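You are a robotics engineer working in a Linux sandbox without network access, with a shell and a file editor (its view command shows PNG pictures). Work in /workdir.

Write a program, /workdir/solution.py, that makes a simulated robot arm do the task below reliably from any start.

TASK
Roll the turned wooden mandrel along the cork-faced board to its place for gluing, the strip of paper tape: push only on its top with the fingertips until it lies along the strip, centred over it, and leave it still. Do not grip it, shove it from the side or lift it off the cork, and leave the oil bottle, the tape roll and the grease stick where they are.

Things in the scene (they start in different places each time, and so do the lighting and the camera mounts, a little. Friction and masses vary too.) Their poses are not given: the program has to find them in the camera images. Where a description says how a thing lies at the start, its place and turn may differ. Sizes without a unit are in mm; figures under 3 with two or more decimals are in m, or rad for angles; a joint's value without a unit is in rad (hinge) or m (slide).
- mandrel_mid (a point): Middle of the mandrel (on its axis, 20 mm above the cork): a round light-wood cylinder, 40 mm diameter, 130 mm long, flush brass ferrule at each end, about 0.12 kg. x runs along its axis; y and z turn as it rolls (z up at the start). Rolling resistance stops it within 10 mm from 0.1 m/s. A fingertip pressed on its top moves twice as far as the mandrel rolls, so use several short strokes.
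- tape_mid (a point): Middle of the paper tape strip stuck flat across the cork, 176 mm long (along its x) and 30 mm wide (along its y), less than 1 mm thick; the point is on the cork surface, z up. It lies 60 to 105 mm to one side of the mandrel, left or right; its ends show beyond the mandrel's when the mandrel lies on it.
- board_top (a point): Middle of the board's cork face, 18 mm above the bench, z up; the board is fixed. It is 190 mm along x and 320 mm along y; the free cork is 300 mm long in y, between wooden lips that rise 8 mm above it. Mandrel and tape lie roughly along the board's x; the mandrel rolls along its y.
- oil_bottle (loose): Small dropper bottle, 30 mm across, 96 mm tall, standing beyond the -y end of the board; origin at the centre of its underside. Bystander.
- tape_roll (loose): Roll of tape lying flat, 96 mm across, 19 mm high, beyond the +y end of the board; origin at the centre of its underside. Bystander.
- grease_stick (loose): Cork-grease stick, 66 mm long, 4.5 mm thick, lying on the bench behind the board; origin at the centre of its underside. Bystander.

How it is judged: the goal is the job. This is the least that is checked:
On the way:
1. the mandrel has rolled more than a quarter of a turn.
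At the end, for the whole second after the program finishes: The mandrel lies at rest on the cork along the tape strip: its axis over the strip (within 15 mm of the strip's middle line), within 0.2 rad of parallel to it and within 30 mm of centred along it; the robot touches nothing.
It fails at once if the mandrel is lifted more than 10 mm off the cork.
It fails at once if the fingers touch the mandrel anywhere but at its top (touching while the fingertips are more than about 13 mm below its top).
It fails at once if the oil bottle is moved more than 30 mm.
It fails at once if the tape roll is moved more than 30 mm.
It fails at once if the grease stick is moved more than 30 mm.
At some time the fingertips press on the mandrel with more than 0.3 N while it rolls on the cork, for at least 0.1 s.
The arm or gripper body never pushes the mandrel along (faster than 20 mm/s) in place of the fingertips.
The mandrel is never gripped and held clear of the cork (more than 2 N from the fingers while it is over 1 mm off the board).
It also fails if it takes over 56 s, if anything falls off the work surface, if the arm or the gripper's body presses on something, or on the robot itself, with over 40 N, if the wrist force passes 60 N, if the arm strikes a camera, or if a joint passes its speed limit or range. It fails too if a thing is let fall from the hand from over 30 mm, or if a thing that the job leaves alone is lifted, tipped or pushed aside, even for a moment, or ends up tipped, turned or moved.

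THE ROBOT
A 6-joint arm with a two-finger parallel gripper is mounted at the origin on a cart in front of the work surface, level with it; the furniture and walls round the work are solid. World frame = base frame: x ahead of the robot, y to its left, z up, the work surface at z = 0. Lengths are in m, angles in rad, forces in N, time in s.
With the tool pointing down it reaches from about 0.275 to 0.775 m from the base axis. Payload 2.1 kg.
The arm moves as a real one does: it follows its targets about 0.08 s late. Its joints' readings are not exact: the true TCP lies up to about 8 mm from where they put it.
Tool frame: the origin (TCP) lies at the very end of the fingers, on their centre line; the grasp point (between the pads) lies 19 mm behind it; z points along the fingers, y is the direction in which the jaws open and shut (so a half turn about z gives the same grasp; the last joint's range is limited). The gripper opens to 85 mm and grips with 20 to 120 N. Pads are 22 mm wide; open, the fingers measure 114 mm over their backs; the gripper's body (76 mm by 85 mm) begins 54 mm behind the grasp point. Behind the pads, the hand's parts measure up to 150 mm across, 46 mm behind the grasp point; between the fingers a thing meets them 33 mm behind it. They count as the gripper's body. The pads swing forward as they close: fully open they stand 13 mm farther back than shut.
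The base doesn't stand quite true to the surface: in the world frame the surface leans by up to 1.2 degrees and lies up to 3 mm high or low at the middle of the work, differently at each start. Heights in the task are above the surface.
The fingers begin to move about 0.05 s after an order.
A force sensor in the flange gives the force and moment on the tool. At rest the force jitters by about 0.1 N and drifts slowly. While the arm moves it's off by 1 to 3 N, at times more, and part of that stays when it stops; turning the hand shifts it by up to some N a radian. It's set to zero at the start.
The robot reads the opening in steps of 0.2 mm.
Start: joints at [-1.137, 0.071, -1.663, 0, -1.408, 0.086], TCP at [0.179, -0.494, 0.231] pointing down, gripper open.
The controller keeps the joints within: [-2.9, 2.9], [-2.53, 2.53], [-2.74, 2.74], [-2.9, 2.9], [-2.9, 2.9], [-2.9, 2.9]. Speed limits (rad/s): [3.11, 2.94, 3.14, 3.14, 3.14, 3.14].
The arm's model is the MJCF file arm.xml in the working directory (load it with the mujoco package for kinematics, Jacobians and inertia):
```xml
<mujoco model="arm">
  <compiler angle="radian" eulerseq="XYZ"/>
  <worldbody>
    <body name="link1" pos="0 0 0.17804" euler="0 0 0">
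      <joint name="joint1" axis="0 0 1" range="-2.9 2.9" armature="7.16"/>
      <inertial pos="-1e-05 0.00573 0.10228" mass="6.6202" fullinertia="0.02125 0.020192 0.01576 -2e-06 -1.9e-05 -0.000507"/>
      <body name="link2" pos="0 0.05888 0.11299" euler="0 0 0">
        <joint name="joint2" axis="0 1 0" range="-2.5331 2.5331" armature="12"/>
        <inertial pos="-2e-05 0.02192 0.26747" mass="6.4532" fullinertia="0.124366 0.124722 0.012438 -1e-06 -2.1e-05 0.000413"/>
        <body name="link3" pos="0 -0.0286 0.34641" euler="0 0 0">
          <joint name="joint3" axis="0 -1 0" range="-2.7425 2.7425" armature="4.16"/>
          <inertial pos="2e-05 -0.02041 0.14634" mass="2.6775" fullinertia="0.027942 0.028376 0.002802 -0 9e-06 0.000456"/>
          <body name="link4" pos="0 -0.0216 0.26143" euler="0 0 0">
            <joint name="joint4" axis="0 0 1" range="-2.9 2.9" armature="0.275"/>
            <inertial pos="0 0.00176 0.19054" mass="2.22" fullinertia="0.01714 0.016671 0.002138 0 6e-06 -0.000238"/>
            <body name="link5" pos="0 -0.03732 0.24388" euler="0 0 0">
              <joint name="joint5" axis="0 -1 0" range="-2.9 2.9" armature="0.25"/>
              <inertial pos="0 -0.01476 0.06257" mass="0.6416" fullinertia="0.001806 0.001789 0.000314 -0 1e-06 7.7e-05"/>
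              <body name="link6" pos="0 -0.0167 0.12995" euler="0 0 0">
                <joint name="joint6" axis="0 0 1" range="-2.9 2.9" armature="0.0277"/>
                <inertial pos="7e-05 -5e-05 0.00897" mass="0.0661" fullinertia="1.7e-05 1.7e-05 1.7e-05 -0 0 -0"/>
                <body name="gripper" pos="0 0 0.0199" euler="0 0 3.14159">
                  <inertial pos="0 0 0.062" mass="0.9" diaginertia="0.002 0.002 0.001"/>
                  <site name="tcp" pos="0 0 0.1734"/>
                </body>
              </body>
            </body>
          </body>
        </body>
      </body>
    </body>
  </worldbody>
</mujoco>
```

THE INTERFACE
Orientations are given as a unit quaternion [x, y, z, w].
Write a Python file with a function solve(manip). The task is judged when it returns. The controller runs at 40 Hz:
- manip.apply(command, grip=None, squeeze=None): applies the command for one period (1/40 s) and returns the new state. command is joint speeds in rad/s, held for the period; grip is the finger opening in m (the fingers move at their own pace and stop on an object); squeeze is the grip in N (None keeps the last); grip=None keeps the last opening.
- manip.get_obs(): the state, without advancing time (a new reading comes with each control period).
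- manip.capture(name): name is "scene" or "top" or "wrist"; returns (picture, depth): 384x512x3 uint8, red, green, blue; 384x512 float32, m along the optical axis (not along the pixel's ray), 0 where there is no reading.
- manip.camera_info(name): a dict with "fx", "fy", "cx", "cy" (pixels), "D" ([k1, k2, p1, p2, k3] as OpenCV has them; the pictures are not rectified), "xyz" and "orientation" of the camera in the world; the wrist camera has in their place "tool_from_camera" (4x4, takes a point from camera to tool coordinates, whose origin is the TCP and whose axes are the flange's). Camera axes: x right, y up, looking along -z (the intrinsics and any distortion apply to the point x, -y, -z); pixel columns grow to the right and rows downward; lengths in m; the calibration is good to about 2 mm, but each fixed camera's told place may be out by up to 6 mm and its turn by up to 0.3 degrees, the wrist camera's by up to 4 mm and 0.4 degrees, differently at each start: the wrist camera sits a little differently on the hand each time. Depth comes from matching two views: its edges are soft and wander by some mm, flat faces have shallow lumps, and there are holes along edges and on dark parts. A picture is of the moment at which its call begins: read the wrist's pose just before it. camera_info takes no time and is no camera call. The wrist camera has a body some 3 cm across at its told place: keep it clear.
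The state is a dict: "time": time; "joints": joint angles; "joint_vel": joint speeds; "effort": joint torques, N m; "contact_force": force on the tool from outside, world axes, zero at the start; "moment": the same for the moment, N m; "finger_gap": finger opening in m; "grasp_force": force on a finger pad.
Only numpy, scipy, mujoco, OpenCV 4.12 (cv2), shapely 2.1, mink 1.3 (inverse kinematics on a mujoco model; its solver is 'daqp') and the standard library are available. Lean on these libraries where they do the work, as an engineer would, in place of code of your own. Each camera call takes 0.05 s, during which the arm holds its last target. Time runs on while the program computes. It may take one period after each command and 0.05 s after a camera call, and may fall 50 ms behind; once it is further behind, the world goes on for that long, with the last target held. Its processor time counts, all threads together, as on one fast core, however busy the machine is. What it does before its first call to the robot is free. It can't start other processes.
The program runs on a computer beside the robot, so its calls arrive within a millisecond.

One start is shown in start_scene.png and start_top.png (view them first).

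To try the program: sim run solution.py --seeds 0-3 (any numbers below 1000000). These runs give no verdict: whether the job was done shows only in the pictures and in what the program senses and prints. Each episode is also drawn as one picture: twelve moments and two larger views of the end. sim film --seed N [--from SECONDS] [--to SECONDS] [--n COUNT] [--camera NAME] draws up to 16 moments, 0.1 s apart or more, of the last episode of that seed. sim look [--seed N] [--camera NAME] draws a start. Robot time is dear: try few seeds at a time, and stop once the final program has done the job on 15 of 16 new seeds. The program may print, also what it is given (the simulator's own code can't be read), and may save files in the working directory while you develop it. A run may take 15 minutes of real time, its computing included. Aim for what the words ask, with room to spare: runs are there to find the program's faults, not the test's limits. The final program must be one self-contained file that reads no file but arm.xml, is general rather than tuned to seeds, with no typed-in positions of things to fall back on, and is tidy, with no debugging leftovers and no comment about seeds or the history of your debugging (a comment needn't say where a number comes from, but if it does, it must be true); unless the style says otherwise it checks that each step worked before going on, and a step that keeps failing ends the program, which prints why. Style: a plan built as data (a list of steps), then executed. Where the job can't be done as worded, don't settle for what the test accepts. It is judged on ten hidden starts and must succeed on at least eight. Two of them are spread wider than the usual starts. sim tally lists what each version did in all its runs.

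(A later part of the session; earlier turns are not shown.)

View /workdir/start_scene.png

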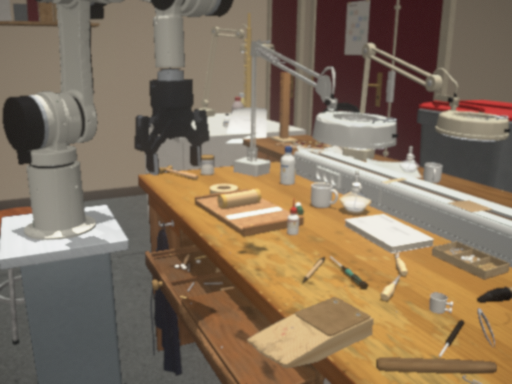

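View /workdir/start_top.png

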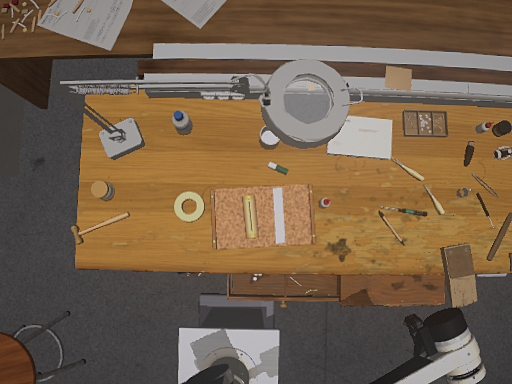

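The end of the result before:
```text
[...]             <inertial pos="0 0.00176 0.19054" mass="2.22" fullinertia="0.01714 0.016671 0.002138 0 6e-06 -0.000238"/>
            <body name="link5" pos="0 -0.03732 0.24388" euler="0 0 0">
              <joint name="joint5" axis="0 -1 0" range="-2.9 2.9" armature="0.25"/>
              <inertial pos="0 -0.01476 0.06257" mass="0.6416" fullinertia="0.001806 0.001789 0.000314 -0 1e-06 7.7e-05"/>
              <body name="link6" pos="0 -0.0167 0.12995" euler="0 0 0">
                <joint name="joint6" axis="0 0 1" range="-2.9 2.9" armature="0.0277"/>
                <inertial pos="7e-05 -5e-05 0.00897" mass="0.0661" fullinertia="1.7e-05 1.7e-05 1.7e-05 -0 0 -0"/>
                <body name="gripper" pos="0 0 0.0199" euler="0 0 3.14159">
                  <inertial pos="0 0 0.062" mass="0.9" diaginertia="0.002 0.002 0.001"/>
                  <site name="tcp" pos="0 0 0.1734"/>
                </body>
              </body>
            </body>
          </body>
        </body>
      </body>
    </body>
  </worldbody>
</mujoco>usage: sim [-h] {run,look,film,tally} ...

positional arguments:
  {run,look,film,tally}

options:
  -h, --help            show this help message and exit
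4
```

```bash
cd /workdir; sim run --help; sim look --help; sim film --help; mkdir -p dev; cat > dev/probe.py <<'E'
import pickle,numpy as np
def solve(m):
    d={'obs':m.get_obs()}
    for n in ('top','scene','wrist'):
        d[n]=(m.capture(n),m.camera_info(n)); print(n,d[n][1])
    print(d['obs'])
    import time
    pickle.dump(d,open('dev/p_%d.pkl'%int(time.time()*1000),'wb'))
E
sim run dev/probe.py --seeds 0-3; ls dev pics
```

```text
usage: sim run [-h] [--seeds SEEDS] [--film] program

positional arguments:
  program

options:
  -h, --help     show this help message and exit
  --seeds SEEDS
  --film
usage: sim look [-h] [--seed SEED] [--camera CAMERA]

options:
  -h, --help       show this help message and exit
  --seed SEED
  --camera CAMERA
usage: sim film [-h] [--seed SEED] [--from START] [--to STOP] [--n N]
                [--camera CAMERA]

options:
  -h, --help       show this help message and exit
  --seed SEED
  --from START
  --to STOP
  --n N
  --camera CAMERA
seed 0: ran (1.45 s)
  peaks (forces smoothed over 0.04 s; joint_speed as a share of its limit): {'wrist_N': 0.04, 'joint_speed': 0.0}
  printed:
    top {'fx': 430.60745810859476, 'fy': 430.60745810859476, 'cx': 251.30468592023755, 'cy': 193.17298635417166, 'D': array([-0.13984356,  0.        ,  0.        ,  0.        ,  0.        ]), 'xyz': array([ 0.46344795, -0.07347498,  1.36859323]), 'orientation': array([ 0.03250982, -0.02577951, -0.70569011,  0.70730474])}
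    scene {'fx': 474.82160799842427, 'fy': 474.82160799842427, 'cx': 260.04807867546526, 'cy': 192.94302091933386, 'D': array([-0.06611665,  0.        ,  0.        ,  0.        ,  0.        ]), 'xyz': array([-0.06092396, -1.31969294,  0.40858399]), 'orientation': array([ 0.60040307, -0.12881744, -0.19453763,  0.76490348])}
    wrist {'fx': 391.49649825957823, 'fy': 391.49649825957823, 'cx': 261.91746504179815, 'cy': 190.45931495132064, 'D': array([-0.0873485,  0.       ,  0.       ,  0.       ,  0.       ]), 'tool_from_camera': array([[ 5.28391034e-04,  9.62383387e-01,  2.71694565e-01,
             6.90102259e-02],
           [ 9.99999858e-01, -4.90453030e-04, -2.07538602e-04,
             7.74870535e-03],
           [-6.64782801e-05,  2.71694636e-01, -9.62383510e-01,
            -1.43447630e-01],
           [ 0.00000000e+00,  0.00000000e+00,  0.00000000e+00,
             1.00000000e+00]])}
    {'time': 0.0, 'joints': array([-1.13650241e+00,  7.06280150e-02, -1.66373740e+00,  7.24552744e-05,
           -1.40771447e+00,  8.64849821e-02]), 'joint_vel': array([ 4.71268058e-04, -3.86079273e-04, -1.02932526e-03, -7.23536093e-04,
           -6.61859168e-04, -3.27576299e-05]), 'effort': array([-1.04543450e-01, -2.71974721e+01,  2.15001144e+01, -8.44890783e-01,
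            4.27758986e-02,  2.26518547e-02]), 'contact_force': array([0., 0., 0.]), 'moment': array([-3.48337114e-05, -4.90121448e-04,  2.96479561e-04]), 'grasp_force': 0.0, 'finger_gap': 0.085374}
seed 1: ran (1.45 s)
  peaks (forces smoothed over 0.04 s; joint_speed as a share of its limit): {'wrist_N': 0.03, 'joint_speed': 0.0}
  printed:
    top {'fx': 430.60745810859476, 'fy': 430.60745810859476, 'cx': 251.30468592023755, 'cy': 193.17298635417166, 'D': array([-0.13984356,  0.        ,  0.        ,  0.        ,  0.        ]), 'xyz': array([ 0.48530442, -0.06743951,  1.36258967]), 'orientation': array([-0.01215277,  0.01731844,  0.71364716, -0.70018577])}
    scene {'fx': 474.82160799842427, 'fy': 474.82160799842427, 'cx': 260.04807867546526, 'cy': 192.94302091933386, 'D': array([-0.06611665,  0.        ,  0.        ,  0.        ,  0.        ]), 'xyz': array([-0.03781015, -1.29621668,  0.43335764]), 'orientation': array([ 0.58990128, -0.13484368, -0.19105279,  0.77287288])}
    wrist {'fx': 391.49649825957823, 'fy': 391.49649825957823, 'cx': 261.91746504179815, 'cy': 190.45931495132064, 'D': array([-0.0873485,  0.       ,  0.       ,  0.       ,  0.       ]), 'tool_from_camera': array([[ 5.28391034e-04,  9.62383387e-01,  2.71694565e-01,
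             6.90099029e-02],
           [ 9.99999858e-01, -4.90453030e-04, -2.07538602e-04,
             7.75211549e-03],
           [-6.64782801e-05,  2.71694636e-01, -9.62383510e-01,
            -1.43448706e-01],
           [ 0.00000000e+00,  0.00000000e+00,  0.00000000e+00,
             1.00000000e+00]])}
    {'time': 0.0, 'joints': array([-1.13650577e+00,  7.09462500e-02, -1.66374639e+00,  6.14867436e-05,
           -1.40771146e+00,  8.65034663e-02]), 'joint_vel': array([-0.00015224,  0.00011557, -0.00078819, -0.00045656,  0.00064513,
            0.00078103]), 'effort': array([  0.40697153, -23.72125585,  21.50035358,  -0.79174711,
             0.09373999,   0.05270996]), 'contact_force': array([0., 0., 0.]), 'moment': array([0.00568079, 0.00378697, 0.00214058]), 'grasp_force': 0.0, 'finger_gap': 0.085374}
seed 2: ran (1.45 s)
  peaks (forces smoothed over 0.04 s; joint_speed as a share of its limit): {'wrist_N': 0.02, 'joint_speed': 0.0}
  printed:
    top {'fx': 430.60745810859476, 'fy': 430.60745810859476, 'cx': 251.30468592023755, 'cy': 193.17298635417166, 'D': array([-0.13984356,  0.        ,  0.        ,  0.        ,  0.        ]), 'xyz': array([ 0.44413221, -0.09573847,  1.3890216 ]), 'orientation': array([-0.03574601,  0.02308195,  0.71703366, -0.69573858])}
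    scene {'fx': 474.82160799842427, 'fy': 474.82160799842427, 'cx': 260.04807867546526, 'cy': 192.94302091933386, 'D': array([-0.06611665,  0.        ,  0.        ,  0.        ,  0.        ]), 'xyz': array([-0.0672042 , -1.3211672 ,  0.40805261]), 'orientation': array([ 0.59566619, -0.14209412, -0.18203821,  0.76931992])}
    wrist {'fx': 391.49649825957823, 'fy': 391.49649825957823, 'cx': 261.91746504179815, 'cy': 190.45931495132064, 'D': array([-0.0873485,  0.       ,  0.       ,  0.       ,  0.       ]), 'tool_from_camera': array([[ 5.28391034e-04,  9.62383387e-01,  2.71694565e-01,
             6.90102591e-02],
           [ 9.99999858e-01, -4.90453030e-04, -2.07538602e-04,
             7.75580344e-03],
           [-6.64782801e-05,  2.71694636e-01, -9.62383510e-01,
            -1.43449796e-01],
           [ 0.00000000e+00,  0.00000000e+00,  0.00000000e+00,
             1.00000000e+00]])}
    {'time': 0.0, 'joints': array([-1.13648420e+00,  7.06332924e-02, -1.66374240e+00,  7.29108691e-05,
           -1.40772046e+00,  8.65089871e-02]), 'joint_vel': array([-0.00037866, -0.00065785,  0.00050908,  0.0006881 ,  0.00033431,
           -0.00082663]), 'effort': array([ -0.22012548, -27.28880059,  21.50128524,  -0.85655706,
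             0.04880743,  -0.04071984]), 'contact_force': array([0., 0., 0.]), 'moment': array([-8.72065146e-05,  8.25294135e-04,  6.22348903e-04]), 'grasp_force': 0.0, 'finger_gap': 0.085374}
seed 3: ran (1.45 s)
  peaks (forces smoothed over 0.04 s; joint_speed as a share of its limit): {'wrist_N': 0.02, 'joint_speed': 0.0}
  printed:
    top {'fx': 430.60745810859476, 'fy': 430.60745810859476, 'cx': 251.30468592023755, 'cy': 193.17298635417166, 'D': array([-0.13984356,  0.        ,  0.        ,  0.        ,  0.        ]), 'xyz': array([ 0.43681814, -0.08484413,  1.38047627]), 'orientation': array([-0.03341168,  0.02719586,  0.71094937, -0.70192239])}
    scene {'fx': 474.82160799842427, 'fy': 474.82160799842427, 'cx': 260.04807867546526, 'cy': 192.94302091933386, 'D': array([-0.06611665,  0.        ,  0.        ,  0.        ,  0.        ]), 'xyz': array([-0.06452777, -1.30611567,  0.41055884]), 'orientation': array([ 0.59457036, -0.15248621, -0.16378544,  0.7722748 ])}
    wrist {'fx': 391.49649825957823, 'fy': 391.49649825957823, 'cx': 261.91746504179815, 'cy': 190.45931495132064, 'D': array([-0.0873485,  0.       ,  0.       ,  0.       ,  0.       ]), 'tool_from_camera': array([[ 5.28391034e-04,  9.62383387e-01,  2.71694565e-01,
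             6.90093163e-02],
           [ 9.99999858e-01, -4.90453030e-04, -2.07538602e-04,
             7.75071469e-03],
           [-6.64782801e-05,  2.71694636e-01, -9.62383510e-01,
            -1.43448324e-01],
           [ 0.00000000e+00,  0.00000000e+00,  0.00000000e+00,
             1.00000000e+00]])}
    {'time': 0.0, 'joints': array([-1.13648717e+00,  7.09491573e-02, -1.66374860e+00,  7.47787719e-05,
           -1.40769887e+00,  8.64998846e-02]), 'joint_vel': array([-0.00066702,  0.00042217,  0.00057243,  0.00043203, -0.0006368 ,
           -0.00051079]), 'effort': array([-4.64536214e-01, -2.41590417e+01,  2.14074818e+01, -8.17062801e-01,
            4.11459323e-02, -8.07499457e-03]), 'contact_force': array([0., 0., 0.]), 'moment': array([-0.00447217,  0.00070046,  0.00340925]), 'grasp_force': 0.0, 'finger_gap': 0.085374}
4 run
dev:
p_1799216172376.pkl
p_1799216172431.pkl
p_1799216172492.pkl
p_1799216172581.pkl
probe.py

pics:
```

```bash
cd /workdir; cat > dev/v.py <<'E'
import pickle,glob,numpy as np,cv2
from scipy.spatial.transform import Rotation as R
rows=[]
for f in sorted(glob.glob('dev/p_*.pkl')):
    d=pickle.load(open(f,'rb'))
    (im,dep),ci=d['top']
    K=np.array([[ci['fx'],0,ci['cx']],[0,ci['fy'],ci['cy']],[0,0,1]])
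    u,v=np.meshgrid(np.arange(512.),np.arange(384.))
    n=cv2.undistortPoints(np.stack([u,v],-1).reshape(-1,1,2),K,ci['D']).reshape(384,512,2)
    P=np.stack([n[...,0]*dep,-n[...,1]*dep,-dep],-1)@R.from_quat(ci['orientation']).as_matrix().T+ci['xyz']
    z=P[...,2]
    h=cv2.applyColorMap(np.clip((z+.02)/.1*255,0,255).astype(np.uint8),cv2.COLORMAP_JET);h[dep==0]=0
    s=np.s_[150:290,150:370]
    rows.append(np.hstack([cv2.resize(x[s],None,fx=3,fy=3,interpolation=cv2.INTER_NEAREST) for x in (im[...,::-1],h)]))
    hi=P[(dep>0)&(z>.13)&(P[...,0]>.25)&(abs(P[...,1])<.6)]
    for x0 in np.arange(.3,.9,.05):
        k=hi[(hi[:,0]>x0)&(hi[:,0]<x0+.05)]
        if len(k):print(round(x0,2),len(k),k.min(0).round(2),k.max(0).round(2))
    print(P[215,262])
cv2.imwrite('dev/a.png',np.vstack(rows))
cv2.imwrite('dev/b.png',d['wrist'][0][0][...,::-1])
E
python3 dev/v.py
```

View /workdir/dev/a.png

View /workdir/dev/b.png

```text
0.3 74 [ 0.3  -0.49  0.51] [ 0.31 -0.45  0.59]
0.65 384 [ 0.68 -0.27  0.16] [ 0.7  -0.15  0.29]
0.7 1441 [ 0.7  -0.32  0.14] [0.75 0.38 0.5 ]
0.75 3077 [ 0.75 -0.35  0.13] [0.8  0.42 0.5 ]
0.8 1746 [ 0.8  -0.36  0.13] [0.85 0.47 0.41]
0.85 1152 [ 0.85 -0.39  0.13] [0.9  0.56 0.3 ]
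0.9 144 [ 0.9  -0.35  0.13] [0.95 0.56 0.29]
[ 0.48455045 -0.10667797  0.00996865]
0.3 29 [ 0.3  -0.46  0.55] [ 0.3  -0.45  0.59]
0.65 349 [ 0.68 -0.26  0.14] [ 0.7  -0.15  0.29]
0.7 1331 [ 0.7  -0.31  0.13] [ 0.75 -0.1   0.29]
0.75 3097 [ 0.75 -0.34  0.13] [0.8  0.43 0.5 ]
0.8 2164 [ 0.8  -0.38  0.13] [0.85 0.49 0.42]
0.85 1227 [ 0.85 -0.33  0.14] [0.9  0.52 0.29]
0.9 173 [ 0.9  -0.31  0.13] [0.93 0.54 0.28]
[ 0.47248013 -0.10991257  0.01651231]
0.3 144 [ 0.3  -0.48  0.52] [ 0.31 -0.43  0.6 ]
0.65 226 [ 0.69 -0.26  0.19] [ 0.7  -0.17  0.29]
0.7 1336 [ 0.7  -0.31  0.13] [ 0.75 -0.11  0.3 ]
0.75 2799 [ 0.75 -0.33  0.13] [0.8  0.43 0.51]
0.8 2280 [ 0.8  -0.39  0.13] [0.85 0.48 0.46]
0.85 1316 [ 0.85 -0.4   0.13] [0.9  0.5  0.31]
0.9 264 [ 0.9  -0.38  0.13] [0.95 0.27 0.3 ]
[ 0.50619036 -0.0940416   0.0265259 ]
0.3 83 [ 0.3  -0.49  0.5 ] [ 0.31 -0.44  0.6 ]
0.65 217 [ 0.69 -0.25  0.19] [ 0.7  -0.16  0.29]
0.7 1299 [ 0.7  -0.31  0.14] [ 0.75 -0.11  0.3 ]
0.75 2649 [ 0.75 -0.34  0.13] [0.8  0.42 0.51]
0.8 2180 [ 0.8  -0.33  0.13] [0.85 0.46 0.42]
0.85 1296 [ 0.85 -0.4   0.13] [0.9  0.49 0.34]
0.9 300 [ 0.9  -0.38  0.13] [0.94 0.19 0.29]
[ 0.48823472 -0.10483866  0.01529232]
```

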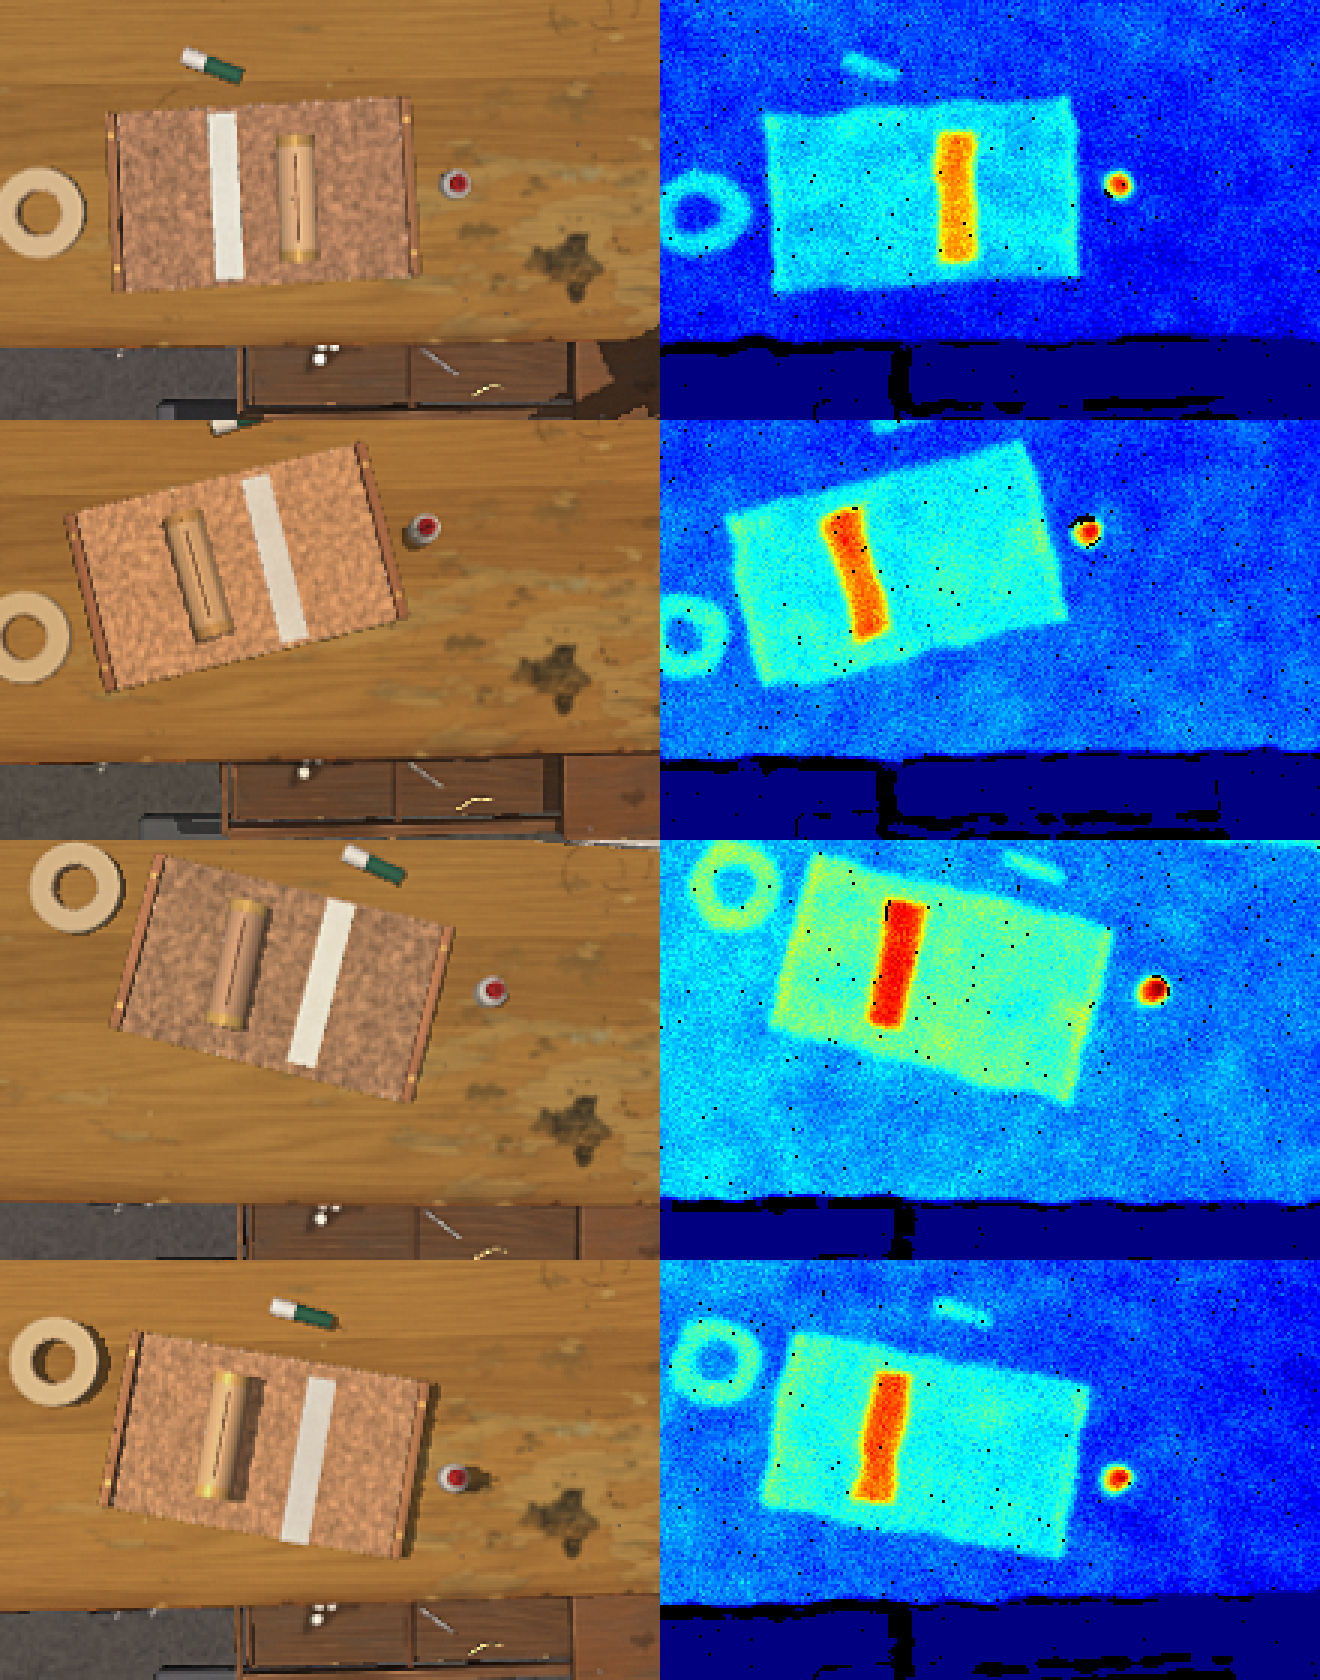

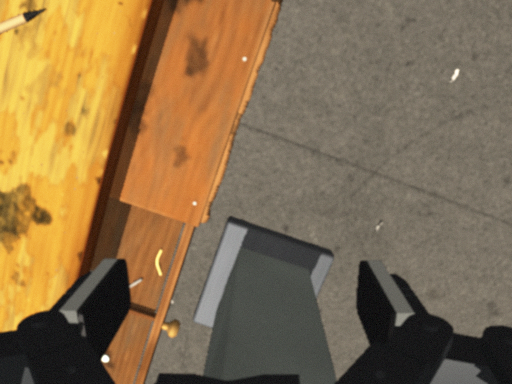

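```bash
cd /workdir; cat > dev/lib.py <<'E'
import cv2, mink, mujoco, numpy as np
from scipy.spatial.transform import Rotation
DT=1/40
def rays_of(info):
    K=np.array([[info['fx'],0,info['cx']],[0,info['fy'],info['cy']],[0,0,1]])
    px=np.stack(np.meshgrid(np.arange(512.),np.arange(384.)),-1)
    n=cv2.undistortPoints(px.reshape(-1,1,2),K,info['D']).reshape(384,512,2)
    return np.dstack([n[...,0],-n[...,1],-np.ones((384,512))])
def coarse(im,dep,ci):
    P=(rays_of(ci)*dep[...,None])@Rotation.from_quat(ci['orientation']).as_matrix().T+ci['xyz']
    z=P[...,2]; r=np.hypot(P[...,0],P[...,1])
    ok=(dep>0)&(r>.275)&(r<.775)&(P[...,0]>0)
    hsv=cv2.cvtColor(im,cv2.COLOR_RGB2HSV)
    def best(mask,size):
        n,l=cv2.connectedComponents(mask.astype(np.uint8));o=[]
        for i in range(1,n):
            p=P[l==i]
            if len(p)<40: continue
            c,s,a=cv2.minAreaRect(p[:,:2].astype(np.float32)); a=np.radians(a)+(np.pi/2 if s[1]>s[0] else 0)
            o.append((abs(max(s)-size[0])+abs(min(s)-size[1]),np.r_[c,np.median(p[:,2])],(a+np.pi/2)%np.pi-np.pi/2))
        return min(o,key=lambda t:t[0])
    t=best(ok&(abs(z-.018)<.03)&(hsv[...,1]<70)&(hsv[...,2]>130),(.176,.03))
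    m=best(ok&(z>t[1][2]+.02)&(z<t[1][2]+.06),(.13,.036))
    return t,m
class Arm:
    def __init__(s,m):
        s.m=m; s.model=mujoco.MjModel.from_xml_path('arm.xml'); s.cfg=mink.Configuration(s.model); s.meas=mink.Configuration(s.model)
        s.task=mink.FrameTask('tcp','site',1.,.3); s.obs=m.get_obs(); s.cfg.update(s.obs['joints']); s.log=[]; s.grip=None
    def pose(s):
        s.meas.update(s.obs['joints']); return s.meas.get_transform_frame_to_world('tcp','site').as_matrix()
    def tgt(s): return s.cfg.get_transform_frame_to_world('tcp','site').as_matrix()
    def step(s,p,R):
        s.task.set_target(mink.SE3.from_rotation_and_translation(mink.SO3.from_matrix(R),p))
        v=mink.solve_ik(s.cfg,[s.task],DT,'daqp',damping=1e-8); s.cfg.integrate_inplace(v,DT)
        s.obs=s.m.apply(v,grip=s.grip)
        s.log.append(np.r_[s.obs['time'],p,s.pose()[:3,3],s.obs['contact_force'],s.obs['moment'],s.obs['finger_gap'],s.obs['grasp_force']])
    def move(s,p,R,T):
        A=s.tgt(); rv=Rotation.from_matrix(R@A[:3,:3].T).as_rotvec(); n=int(T/DT)
        for i in range(1,n+1):
            u=i/n;u=u**3*(10-15*u+6*u*u); s.step(A[:3,3]+u*(p-A[:3,3]),Rotation.from_rotvec(rv*u).as_matrix()@A[:3,:3])
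    def hold(s,T):
        A=s.tgt()
        for i in range(int(T/DT)): s.step(A[:3,3],A[:3,:3])
E
cat dev/lib.py > dev/probe2.py; cat >> dev/probe2.py <<'E'
import pickle,time
def solve(m):
    a=Arm(m); print(a.pose().round(3))
    t,md=coarse(*m.capture('top'),m.camera_info('top')); print(t,md)
    yaw=md[2]; ax=np.array([np.cos(yaw),np.sin(yaw),0]); ay=np.array([-np.sin(yaw),np.cos(yaw),0])
    sg=np.sign(a.pose()[:3,0]@ay) ; x=sg*ay; R=np.c_[x,np.cross([0,0,-1],x),[0,0,-1]]
    shots=[]
    def shot():
        a.hold(.3); T=a.pose(); shots.append((T,m.capture('wrist'),m.camera_info('wrist'),a.obs)); print(a.obs['joints'].round(2))
    a.grip=.04
    c=(t[1]+md[1])/2; c[2]=.2
    a.move(c,R,3); shot()
    p=md[1].copy(); p[2]=t[1][2]+.04+.05; a.move(p,R,1.5); shot()
    p[2]-=.03; a.move(p,R,.8); shot()
    f0=a.obs['contact_force'].copy()
    for i in range(200):
        p[2]-=.008*DT; a.step(p,R)
        if a.obs['contact_force'][2]-f0[2]>4: break
    a.hold(.5); shot()
    d=np.sign((t[1]-md[1])@ay)*ay
    for i in range(40):
        p+=d*.015*DT; p[2]+=np.clip((a.obs['contact_force'][2]-f0[2]-5)*.0005,-.005,.005)*DT; a.step(p,R)
    shot()
    p[2]+=.012; a.move(p,R,.8); shot()
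    a.grip=0.; a.hold(.6); shot()
    pickle.dump((shots,np.array(a.log),t,md),open('dev/q_%d.pkl'%int(time.time()*1000),'wb'))
E
sim run dev/probe2.py --seeds 1-2; ls pics dev
```

```text
seed 1: ran (15.45 s, 0.05 s of it while the program computed)
  peaks (forces smoothed over 0.04 s; joint_speed as a share of its limit): {'wrist_N': 10.24, 'joint_speed': 0.29}
  printed:
    [[ 0.341 -0.94  -0.     0.179]
     [-0.94  -0.341  0.001 -0.493]
     [-0.001  0.    -1.     0.231]
     [ 0.     0.     0.     1.   ]]
    (0.002280860900878895, array([ 0.53436279, -0.04587162,  0.01946602]), np.float64(0.22632083898089794)) (0.013631955921649931, array([0.51905864, 0.03405197, 0.05436017]), np.float64(0.23602293456913825))
    [ 0.07  0.09 -1.7   0.   -1.35  1.41]
    [ 0.15  0.16 -1.82 -0.   -1.16  1.49]
    [ 0.15  0.2  -1.84 -0.   -1.1   1.49]
    [ 0.15  0.24 -1.86 -0.   -1.05  1.49]
    [ 0.13  0.24 -1.85 -0.   -1.05  1.46]
    [ 0.12  0.22 -1.84 -0.   -1.07  1.46]
    [ 0.12  0.22 -1.84 -0.   -1.07  1.46]
seed 2: ran (15.3 s)
  peaks (forces smoothed over 0.04 s; joint_speed as a share of its limit): {'wrist_N': 11.34, 'joint_speed': 0.36}
  printed:
    [[ 0.341 -0.94  -0.     0.179]
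     [-0.94  -0.341  0.    -0.493]
     [-0.001 -0.    -1.     0.231]
     [ 0.     0.     0.     1.   ]]
    (0.000749895066022882, array([ 0.48455322, -0.07395939,  0.01937531]), np.float64(-0.20754959797174521)) (0.01533256211876869, array([0.51193225, 0.01443833, 0.05626934]), np.float64(-0.18443229444542109))
    [ 0.03  0.01 -1.78  0.   -1.34  1.79]
    [ 0.12  0.14 -1.85 -0.   -1.16  1.87]
    [ 0.12  0.17 -1.87 -0.   -1.1   1.87]
    [ 0.12  0.21 -1.88 -0.   -1.04  1.87]
    [ 0.09  0.21 -1.89 -0.   -1.04  1.84]
    [ 0.09  0.19 -1.89 -0.   -1.07  1.84]
    [ 0.09  0.19 -1.89 -0.   -1.07  1.84]
seed 1 drawn, picture: /workdir/pics/film_6_1.png
seed 2 drawn, picture: /workdir/pics/film_6_2.png
2 run
dev:
a.png
b.png
lib.py
p_1799216172376.pkl
p_1799216172431.pkl
p_1799216172492.pkl
p_1799216172581.pkl
probe.py
probe2.py
q_1799216264573.pkl
q_1799216264648.pkl
v.py

pics:
film_6_1.png
film_6_2.png
```

```bash
cd /workdir; cat > dev/v2.py <<'E'
import pickle,glob,sys,numpy as np,cv2
sys.path.insert(0,'dev');from lib import *
np.set_printoptions(precision=2,suppress=True,linewidth=160)
f=sorted(glob.glob('dev/q_*.pkl'))
shots,log,t,md=pickle.load(open(f[0],'rb'))
rows=[]
for T,(im,dep),ci,o in shots:
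    C=T@ci['tool_from_camera'];P=(rays_of(ci)*dep[...,None])@C[:3,:3].T+C[:3,3]
    h=cv2.applyColorMap(np.clip((P[...,2])/.08*255,0,255).astype(np.uint8),cv2.COLORMAP_JET);h[dep==0]=0
    rows.append(np.hstack([im[...,::-1],h]))
cv2.imwrite('dev/a.png',np.hstack([np.vstack([rows[i] for i in (0,1,3)]),np.vstack([rows[i] for i in (4,5,6)])]))
for r in log[log[:,0]>6.3][::4]: print(r[0].round(2),r[1:4]*1000,(r[4:7]-r[1:4])*1000,r[7:10],r[10:13],(r[13]*1000).round(1),r[14].round(1))
E
python3 dev/v2.py
```

View /workdir/dev/a.png

View /workdir/pics/film_6_1.png

```text
6.35 [511.93  14.44  79.18] [ 0.19 -0.01  0.22] [-0.64 -0.49  0.56] [0.01 0.01 0.02] 39.9 0.0
6.45 [511.93  14.44  78.38] [0.42 0.02 0.97] [-0.65 -0.65  0.68] [-0.    0.    0.02] 39.9 0.0
6.55 [511.93  14.44  77.58] [0.55 0.03 1.38] [-0.53 -0.71  0.38] [ 0.   -0.    0.02] 39.9 0.0
6.65 [511.93  14.44  76.78] [0.46 0.02 1.25] [-0.79 -0.83  0.15] [-0.    0.    0.01] 39.9 0.0
6.75 [511.93  14.44  75.98] [0.35 0.01 1.01] [-0.18 -0.6   0.32] [-0.    0.01  0.02] 39.9 0.0
6.85 [511.93  14.44  75.18] [0.29 0.   0.89] [-0.21 -0.93  0.65] [0.   0.01 0.01] 39.9 0.0
6.95 [511.93  14.44  74.38] [0.28 0.01 0.85] [-0.4  -0.67  0.34] [0. 0. 0.] 39.9 0.0
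7.05 [511.93  14.44  73.58] [0.28 0.   0.83] [-0.59 -0.88  0.57] [-0.    0.    0.02] 39.9 0.0
7.15 [511.93  14.44  72.78] [0.27 0.   0.83] [-0.49 -0.62  0.82] [-0.    0.    0.01] 39.9 0.0
7.25 [511.93  14.44  71.98] [0.27 0.   0.82] [-1.05 -0.81  0.47] [-0.    0.01  0.02] 39.9 0.0
7.35 [511.93  14.44  71.18] [ 0.26 -0.    0.81] [-0.97 -0.5   0.49] [-0.01  0.    0.01] 39.9 0.0
7.45 [511.93  14.44  70.38] [0.27 0.01 0.81] [-0.66 -0.7   0.44] [-0.    0.    0.01] 39.9 0.0
7.55 [511.93  14.44  69.58] [0.26 0.01 0.81] [-0.65 -0.79  0.58] [-0.   -0.    0.02] 39.9 0.0
7.65 [511.93  14.44  68.78] [ 0.26 -0.    0.81] [-0.83 -0.97  0.43] [-0.    0.01  0.01] 39.9 0.0
7.75 [511.93  14.44  67.98] [0.27 0.   0.82] [-0.7  -0.79  0.05] [-0.01  0.    0.02] 39.9 0.0
7.85 [511.93  14.44  67.18] [0.27 0.   0.81] [-0.82 -0.83  0.29] [ 0.   -0.    0.02] 39.9 0.0
7.95 [511.93  14.44  66.38] [ 0.26 -0.    0.8 ] [-0.76 -0.92  0.49] [0.   0.01 0.01] 39.9 0.0
8.05 [511.93  14.44  65.58] [0.27 0.   0.81] [-0.43 -0.74  0.62] [-0.    0.01  0.01] 39.9 0.0
8.15 [511.93  14.44  64.78] [0.27 0.01 0.81] [-0.33 -0.87  0.71] [-0.    0.    0.02] 39.9 0.0
8.25 [511.93  14.44  63.98] [0.27 0.   0.8 ] [-0.72 -0.62  0.57] [0.01 0.   0.01] 39.9 0.0
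8.35 [511.93  14.44  63.18] [0.27 0.   0.81] [-0.49 -0.67  0.61] [0.   0.01 0.01] 39.9 0.0
8.45 [511.93  14.44  62.38] [0.26 0.   0.81] [-0.12 -1.01  0.32] [0.   0.   0.01] 39.9 0.0
8.55 [511.93  14.44  61.58] [ 0.27 -0.    0.8 ] [-0.33 -0.85  0.24] [0.   0.   0.01] 39.9 0.0
8.65 [511.93  14.44  60.78] [ 0.27 -0.02  0.81] [-0.3  -1.07  0.42] [-0.    0.    0.02] 39.9 0.0
8.75 [511.93  14.44  59.98] [ 0.27 -0.03  0.81] [-0.4  -0.95  0.13] [0.   0.01 0.01] 39.9 0.0
8.85 [511.93  14.44  59.18] [ 0.28 -0.03  0.82] [-0.44 -0.88  0.51] [0.01 0.   0.01] 39.9 0.0
8.95 [511.93  14.44  58.38] [ 0.27 -0.03  0.81] [-0.37 -0.8   0.18] [-0.    0.01  0.01] 39.9 0.0
9.05 [511.93  14.44  57.58] [ 0.28 -0.03  0.81] [-0.31 -1.01  0.46] [0.01 0.   0.01] 39.9 0.0
9.15 [511.93  14.44  56.78] [ 0.28 -0.03  0.81] [-0.28 -1.16  0.29] [0.01 0.   0.01] 39.9 0.0
9.25 [511.93  14.44  55.98] [ 0.28 -0.03  0.82] [-0.35 -0.87  0.26] [0.01 0.   0.01] 39.9 0.0
9.35 [511.93  14.44  55.18] [ 0.27 -0.04  0.81] [-0.26 -0.72  0.53] [0.   0.01 0.02] 39.9 0.0
9.45 [511.93  14.44  54.38] [ 0.27 -0.03  0.81] [-0.63 -0.81  0.41] [-0.    0.01  0.02] 39.9 0.0
9.55 [511.93  14.44  53.58] [ 0.28 -0.02  0.81] [-0.67 -0.88  0.52] [0.01 0.01 0.02] 39.9 0.0
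9.65 [511.93  14.44  52.78] [ 0.28 -0.02  0.81] [-0.47 -1.05  0.79] [0.   0.01 0.02] 39.9 0.0
9.75 [511.93  14.44  51.98] [ 0.28 -0.03  0.81] [-0.47 -0.91  0.78] [0.   0.01 0.01] 39.9 0.0
9.85 [511.93  14.44  51.38] [ 0.29 -0.03  0.77] [-1.64 -0.64  8.01] [0.03 0.36 0.01] 39.9 3.7
9.95 [511.93  14.44  51.38] [ 0.32 -0.    0.7 ] [-2.37 -0.57 10.26] [0.01 0.54 0.01] 40.1 5.0
10.05 [511.93  14.44  51.38] [0.32 0.01 0.7 ] [-2.38 -0.85 10.59] [0.01 0.56 0.02] 40.1 5.0
10.15 [511.93  14.44  51.38] [0.32 0.01 0.7 ] [-2.4  -0.76 10.41] [0.01 0.57 0.02] 40.1 5.0
10.25 [511.93  14.44  51.38] [0.33 0.01 0.7 ] [-2.43 -0.79 10.28] [0.02 0.57 0.02] 40.1 5.0
10.35 [511.93  14.44  51.38] [0.32 0.01 0.69] [-2.63 -0.7  10.39] [0.01 0.57 0.02] 40.1 5.0
10.45 [511.93  14.44  51.38] [0.33 0.01 0.7 ] [-2.49 -0.65 10.36] [0.01 0.56 0.01] 40.1 5.0
10.55 [511.93  14.44  51.38] [0.33 0.01 0.69] [-2.43 -0.55 10.37] [0.02 0.57 0.01] 40.1 5.0
10.7 [511.79  13.7   51.5 ] [0.47 0.75 0.58] [-2.18 -0.47 10.35] [0.03 0.57 0.01] 40.1 5.0
10.8 [511.52  12.23  51.75] [0.68 1.8  0.28] [-3.34 -0.08 11.71] [0.13 0.76 0.  ] 40.1 5.5
10.9 [511.24  10.75  52.05] [0.69 1.9  0.02] [-3.2  -0.12  9.97] [0.13 0.74 0.01] 40.1 4.7
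11.0 [510.97   9.28  52.21] [ 0.64  1.84 -0.08] [-2.34 -0.22  7.02] [ 0.1   0.53 -0.  ] 40.1 3.5
11.1 [510.69   7.8   52.28] [ 0.6   1.82 -0.13] [-2.23  0.05  6.2 ] [0.08 0.44 0.  ] 40.1 3.0
11.2 [510.42   6.33  52.31] [ 0.55  1.8  -0.16] [-1.75  0.23  5.99] [0.08 0.38 0.  ] 40.1 2.8
11.3 [510.14   4.85  52.32] [ 0.52  1.79 -0.18] [-1.72  0.09  5.55] [0.07 0.33 0.  ] 40.1 2.6
11.4 [509.87   3.38  52.31] [ 0.47  1.78 -0.19] [-1.36 -0.24  5.11] [0.06 0.28 0.01] 40.1 2.4
11.5 [509.59   1.9   52.29] [ 0.41  1.66 -0.14] [-1.13 -0.49  3.96] [0.05 0.19 0.01] 39.9 2.0
11.6 [509.32   0.43  52.19] [ 0.34  1.41 -0.02] [-1.12 -0.12  2.93] [0.04 0.16 0.01] 39.9 1.6
11.7 [509.18  -0.31  52.13] [0.17 0.52 0.03] [-1.25 -0.29  3.22] [0.05 0.22 0.01] 39.9 1.6
11.8 [509.18  -0.31  52.13] [ 0.06 -0.1   0.05] [-1.5   0.03  2.86] [0.06 0.27 0.01] 39.9 1.3
11.9 [509.18  -0.31  52.13] [ 0.07 -0.11  0.05] [-1.45 -0.24  2.91] [0.05 0.3  0.01] 39.9 1.3
12.05 [509.18  -0.31  52.21] [ 0.09 -0.11 -0.03] [-1.45 -0.27  2.75] [0.06 0.34 0.01] 39.9 1.3
12.15 [509.18  -0.31  53.01] [ 0.17 -0.1  -0.67] [-0.15 -0.17  0.22] [-0.01  0.01  0.01] 39.9 0.0
12.25 [509.18  -0.31  54.83] [ 0.19 -0.09 -1.77] [ 0.1  -0.53 -0.26] [-0.   -0.01  0.01] 39.9 0.0
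12.35 [509.18  -0.31  57.43] [-0.3  -0.14 -2.5 ] [-0.13 -0.73 -0.22] [0.   0.01 0.01] 39.9 0.0
12.45 [509.18  -0.31  60.19] [ 0.02 -0.11 -2.18] [-0.37 -0.76 -0.33] [-0.   -0.01  0.01] 39.9 0.0
12.55 [509.18  -0.31  62.46] [ 0.29 -0.09 -1.43] [-0.43 -1.22 -0.61] [-0.   -0.01  0.01] 39.9 0.0
12.65 [509.18  -0.31  63.77] [ 0.39 -0.09 -0.57] [-0.71 -1.05 -0.15] [ 0.   -0.01  0.02] 39.9 0.0
12.75 [509.18  -0.31  64.12] [ 0.38 -0.08  0.12] [-0.38 -0.81 -0.27] [-0.   -0.01  0.02] 39.9 0.0
12.85 [509.18  -0.31  64.13] [ 0.3  -0.09  0.25] [-0.75 -0.82 -0.21] [-0.01 -0.    0.02] 39.9 0.0
12.95 [509.18  -0.31  64.13] [ 0.26 -0.09  0.25] [-0.52 -1.07 -0.33] [-0.01 -0.01  0.02] 39.9 0.0
13.05 [509.18  -0.31  64.13] [ 0.25 -0.09  0.25] [-0.53 -0.78 -0.37] [-0.   -0.01  0.02] 39.9 0.0
13.2 [509.18  -0.31  64.13] [ 0.3  -0.09  0.29] [-0.62 -0.81 -0.51] [ 0.   -0.01  0.01] 34.1 0.0
13.3 [509.18  -0.31  64.13] [ 0.32 -0.08  0.3 ] [-0.82 -0.89 -0.27] [-0.   -0.01  0.02] 19.3 0.0
13.4 [509.18  -0.31  64.13] [ 0.32 -0.09  0.31] [-0.69 -1.01 -0.09] [-0.   -0.    0.02] 4.1 0.0
13.5 [509.18  -0.31  64.13] [ 0.32 -0.08  0.31] [-0.65 -0.96 -0.28] [-0.   -0.    0.02] 0.0 0.0
13.6 [509.18  -0.31  64.13] [ 0.32 -0.09  0.3 ] [-0.82 -1.03 -0.21] [-0.   -0.01  0.02] 0.0 0.0
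13.7 [509.18  -0.31  64.13] [ 0.31 -0.08  0.29] [-0.76 -1.01 -0.41] [-0.   -0.01  0.01] 0.0 0.0
13.8 [509.18  -0.31  64.13] [ 0.31 -0.09  0.29] [-0.76 -0.98 -0.37] [-0.   -0.01  0.02] 0.0 0.0
13.9 [509.18  -0.31  64.13] [ 0.32 -0.08  0.3 ] [-0.53 -0.86 -0.42] [-0.   -0.01  0.02] 0.0 0.0
```

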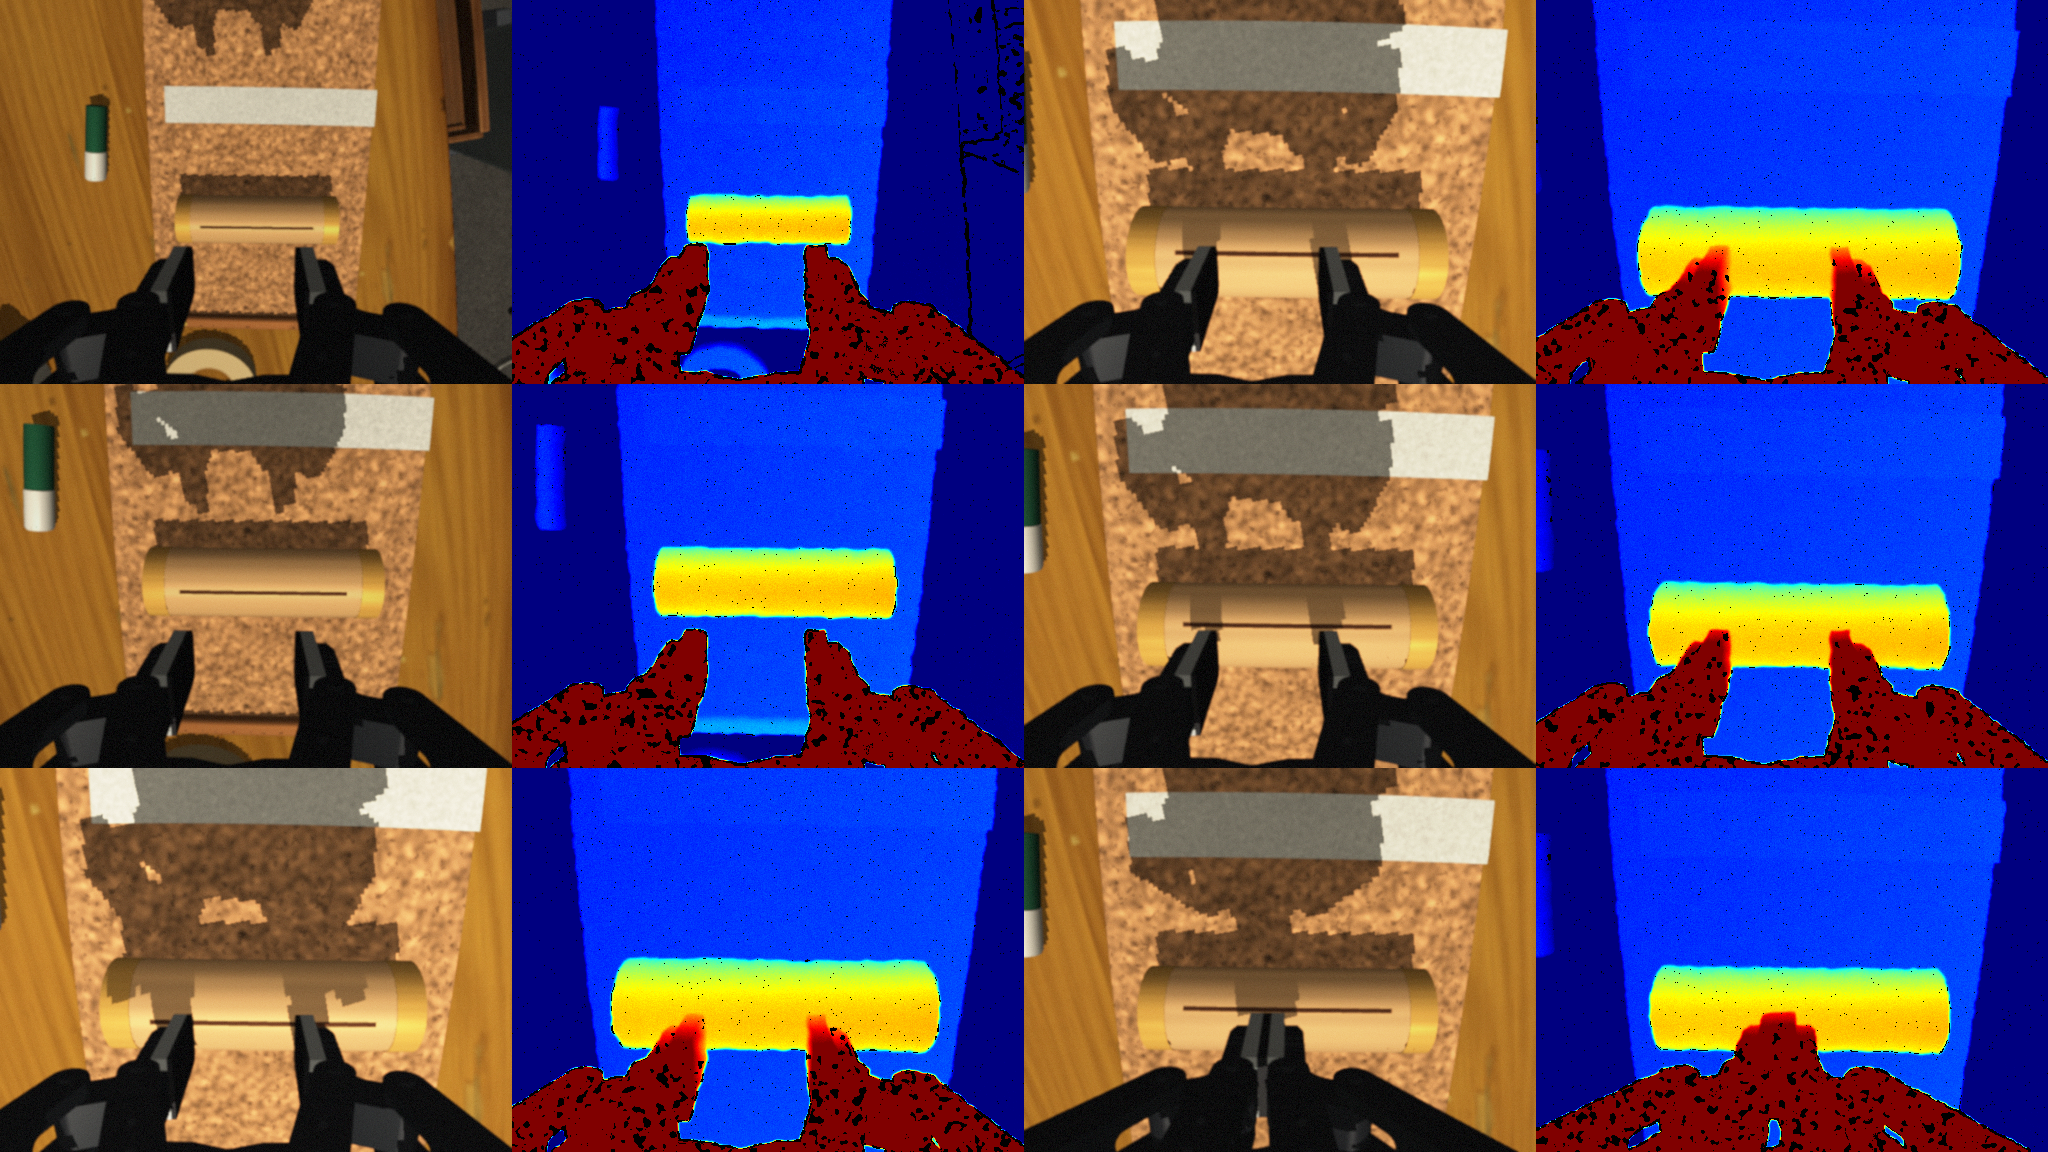

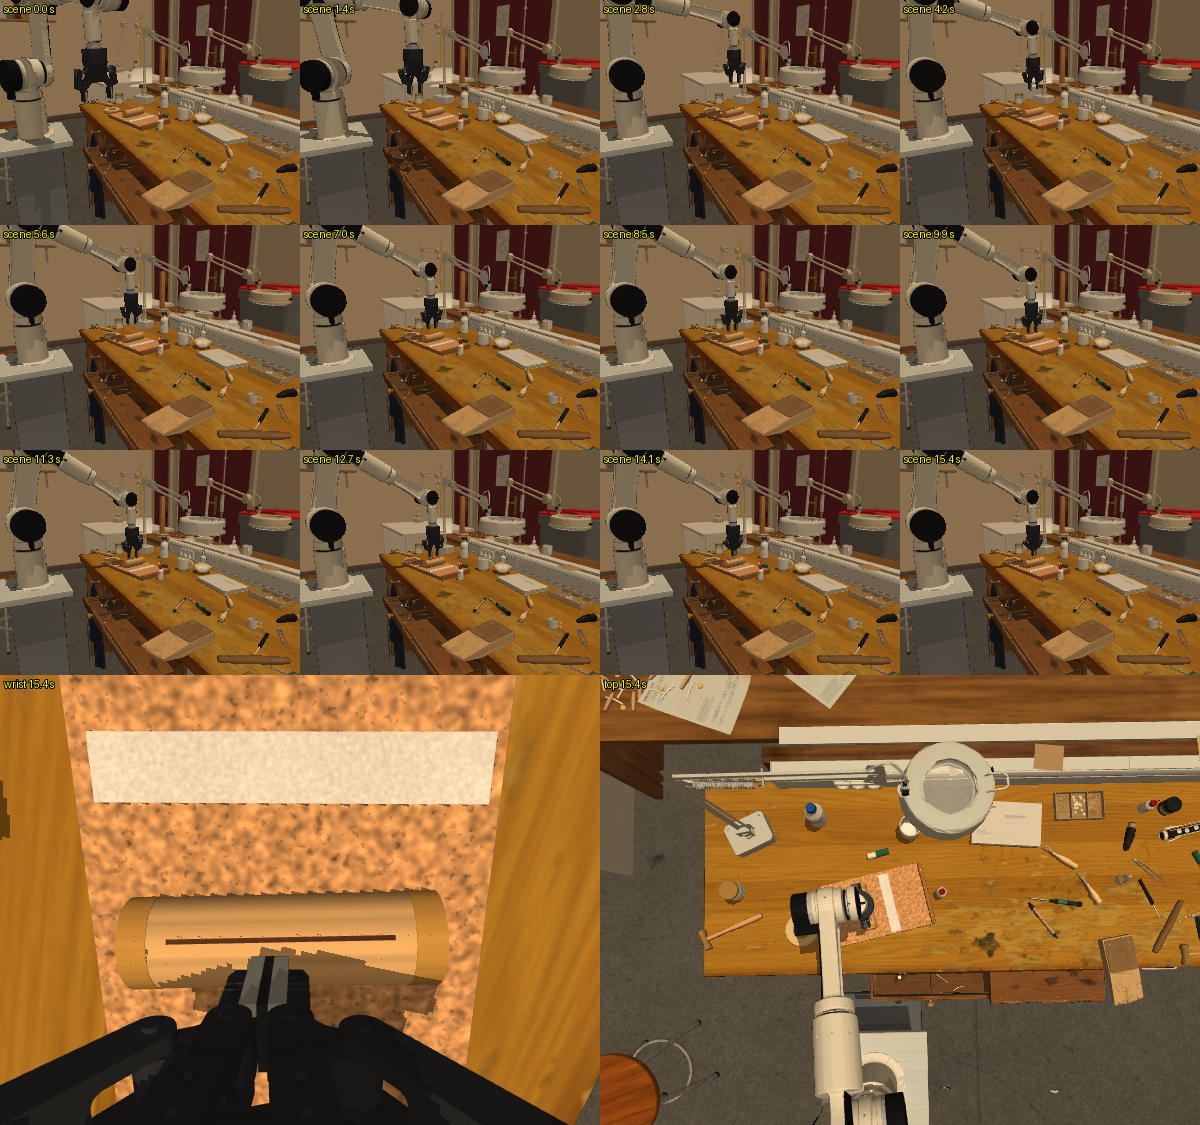

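```bash
cd /workdir; cat > dev/v3.py <<'E'
import pickle,glob,sys,numpy as np,cv2
sys.path.insert(0,'dev');from lib import *
np.set_printoptions(precision=1,suppress=True,linewidth=160)
for f in sorted(glob.glob('dev/q_*.pkl')):
    shots,log,t,md=pickle.load(open(f,'rb'))
    T,(im,dep),ci,o=shots[-1]
    C=ci['tool_from_camera'];P=((rays_of(ci)*dep[...,None])@C[:3,:3].T+C[:3,3])[dep>0]*1000
    for z in range(-40,8,4):
        k=P[(P[:,2]>z)&(P[:,2]<z+4)&(abs(P[:,1])<20)&(abs(P[:,0])<25)]
        if len(k)>5:print(z,len(k),np.percentile(k[:,0],[5,25,50,75,95]),np.percentile(k[:,1],[2,50,98]))
    for T,(im,dep),ci,o in shots[:2]:
        s=cv2.cvtColor(im,cv2.COLOR_RGB2HSV)[:200,160:360,1];print(np.histogram(s,np.arange(0,257,16))[0])
E
python3 dev/v3.py
```

```text
-40 816 [-11.8  -4.    4.    8.    8.9] [-9.6  0.2 11.1]
-36 282 [1.1 7.6 8.2 8.5 8.8] [-11.5   0.3  15. ]
-32 345 [4.1 4.9 7.8 8.2 8.6] [-10.4   1.3  13.3]
-28 354 [3.7 4.3 7.3 8.2 8.7] [-12.2   0.9  12.5]
-24 376 [3.6 4.2 7.3 8.3 8.8] [-12.5   1.6  12.8]
-20 366 [3.2 4.1 5.1 8.4 8.8] [-12.6   1.2  13.4]
-16 338 [3.5 4.2 5.1 8.5 8.8] [-12.9   0.4  13.3]
-12 266 [1.  4.1 7.8 8.5 8.8] [-13.4   1.1  14.3]
-8 138 [-0.4  3.   7.5  8.3  8.6] [-14.5   1.2  14.1]
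-4 67 [-5.6  0.9  3.   6.8  7.6] [-18.1   0.5  14.7]
0 79 [-8.  -2.7  0.1  4.9  6.1] [-17.3   1.   15.3]
4 103 [-13.2  -5.1  -1.9   2.8   4.3] [-19.1   1.6  17.8]
[    0     0  6724   233   182   156   131   148   523 27339  4400   154     9     1     0     0]
[    0    31  9069  1448   183   139   126   156  4257 20090  4273   218     9     1     0     0]
-40 753 [-9.7  1.1  7.8  9.5 10.2] [-12.   -3.1   9.6]
-36 299 [ 4.3  8.5  9.4  9.7 10. ] [-14.3  -2.5  13.2]
-32 398 [5.  5.9 9.1 9.6 9.9] [-15.1  -3.2  10.2]
-28 411 [ 4.2  5.7  9.   9.7 10. ] [-15.5  -2.8  11.7]
-24 339 [ 4.8  5.7  9.1  9.6 10.1] [-16.4  -2.3   9.9]
-20 346 [4.4 5.3 6.  9.4 9.9] [-16.4  -0.6  10. ]
-16 289 [4.3 5.5 6.  9.4 9.8] [-16.8  -3.7  10.4]
-12 230 [3.  5.3 9.1 9.5 9.9] [-16.6  -3.6  10.9]
-8 110 [-1.7  3.6  8.3  9.1  9.6] [-18.9  -2.3  11.3]
-4 64 [-5.2  1.4  5.7  7.9  8.3] [-19.4  -3.6  11.4]
0 71 [-5.3 -0.1  1.9  5.8  6.6] [-17.5   0.6  11.6]
4 139 [-3.4 -0.7  2.6  4.8  5.8] [-18.9   3.7  18.8]
[    0     0    73  6894   242   183   167   131   299 21117 10428   461     5     0     0     0]
[    0     0    39 10315   253   180   171   134   388 21604  6291   620     5     0     0     0]
```

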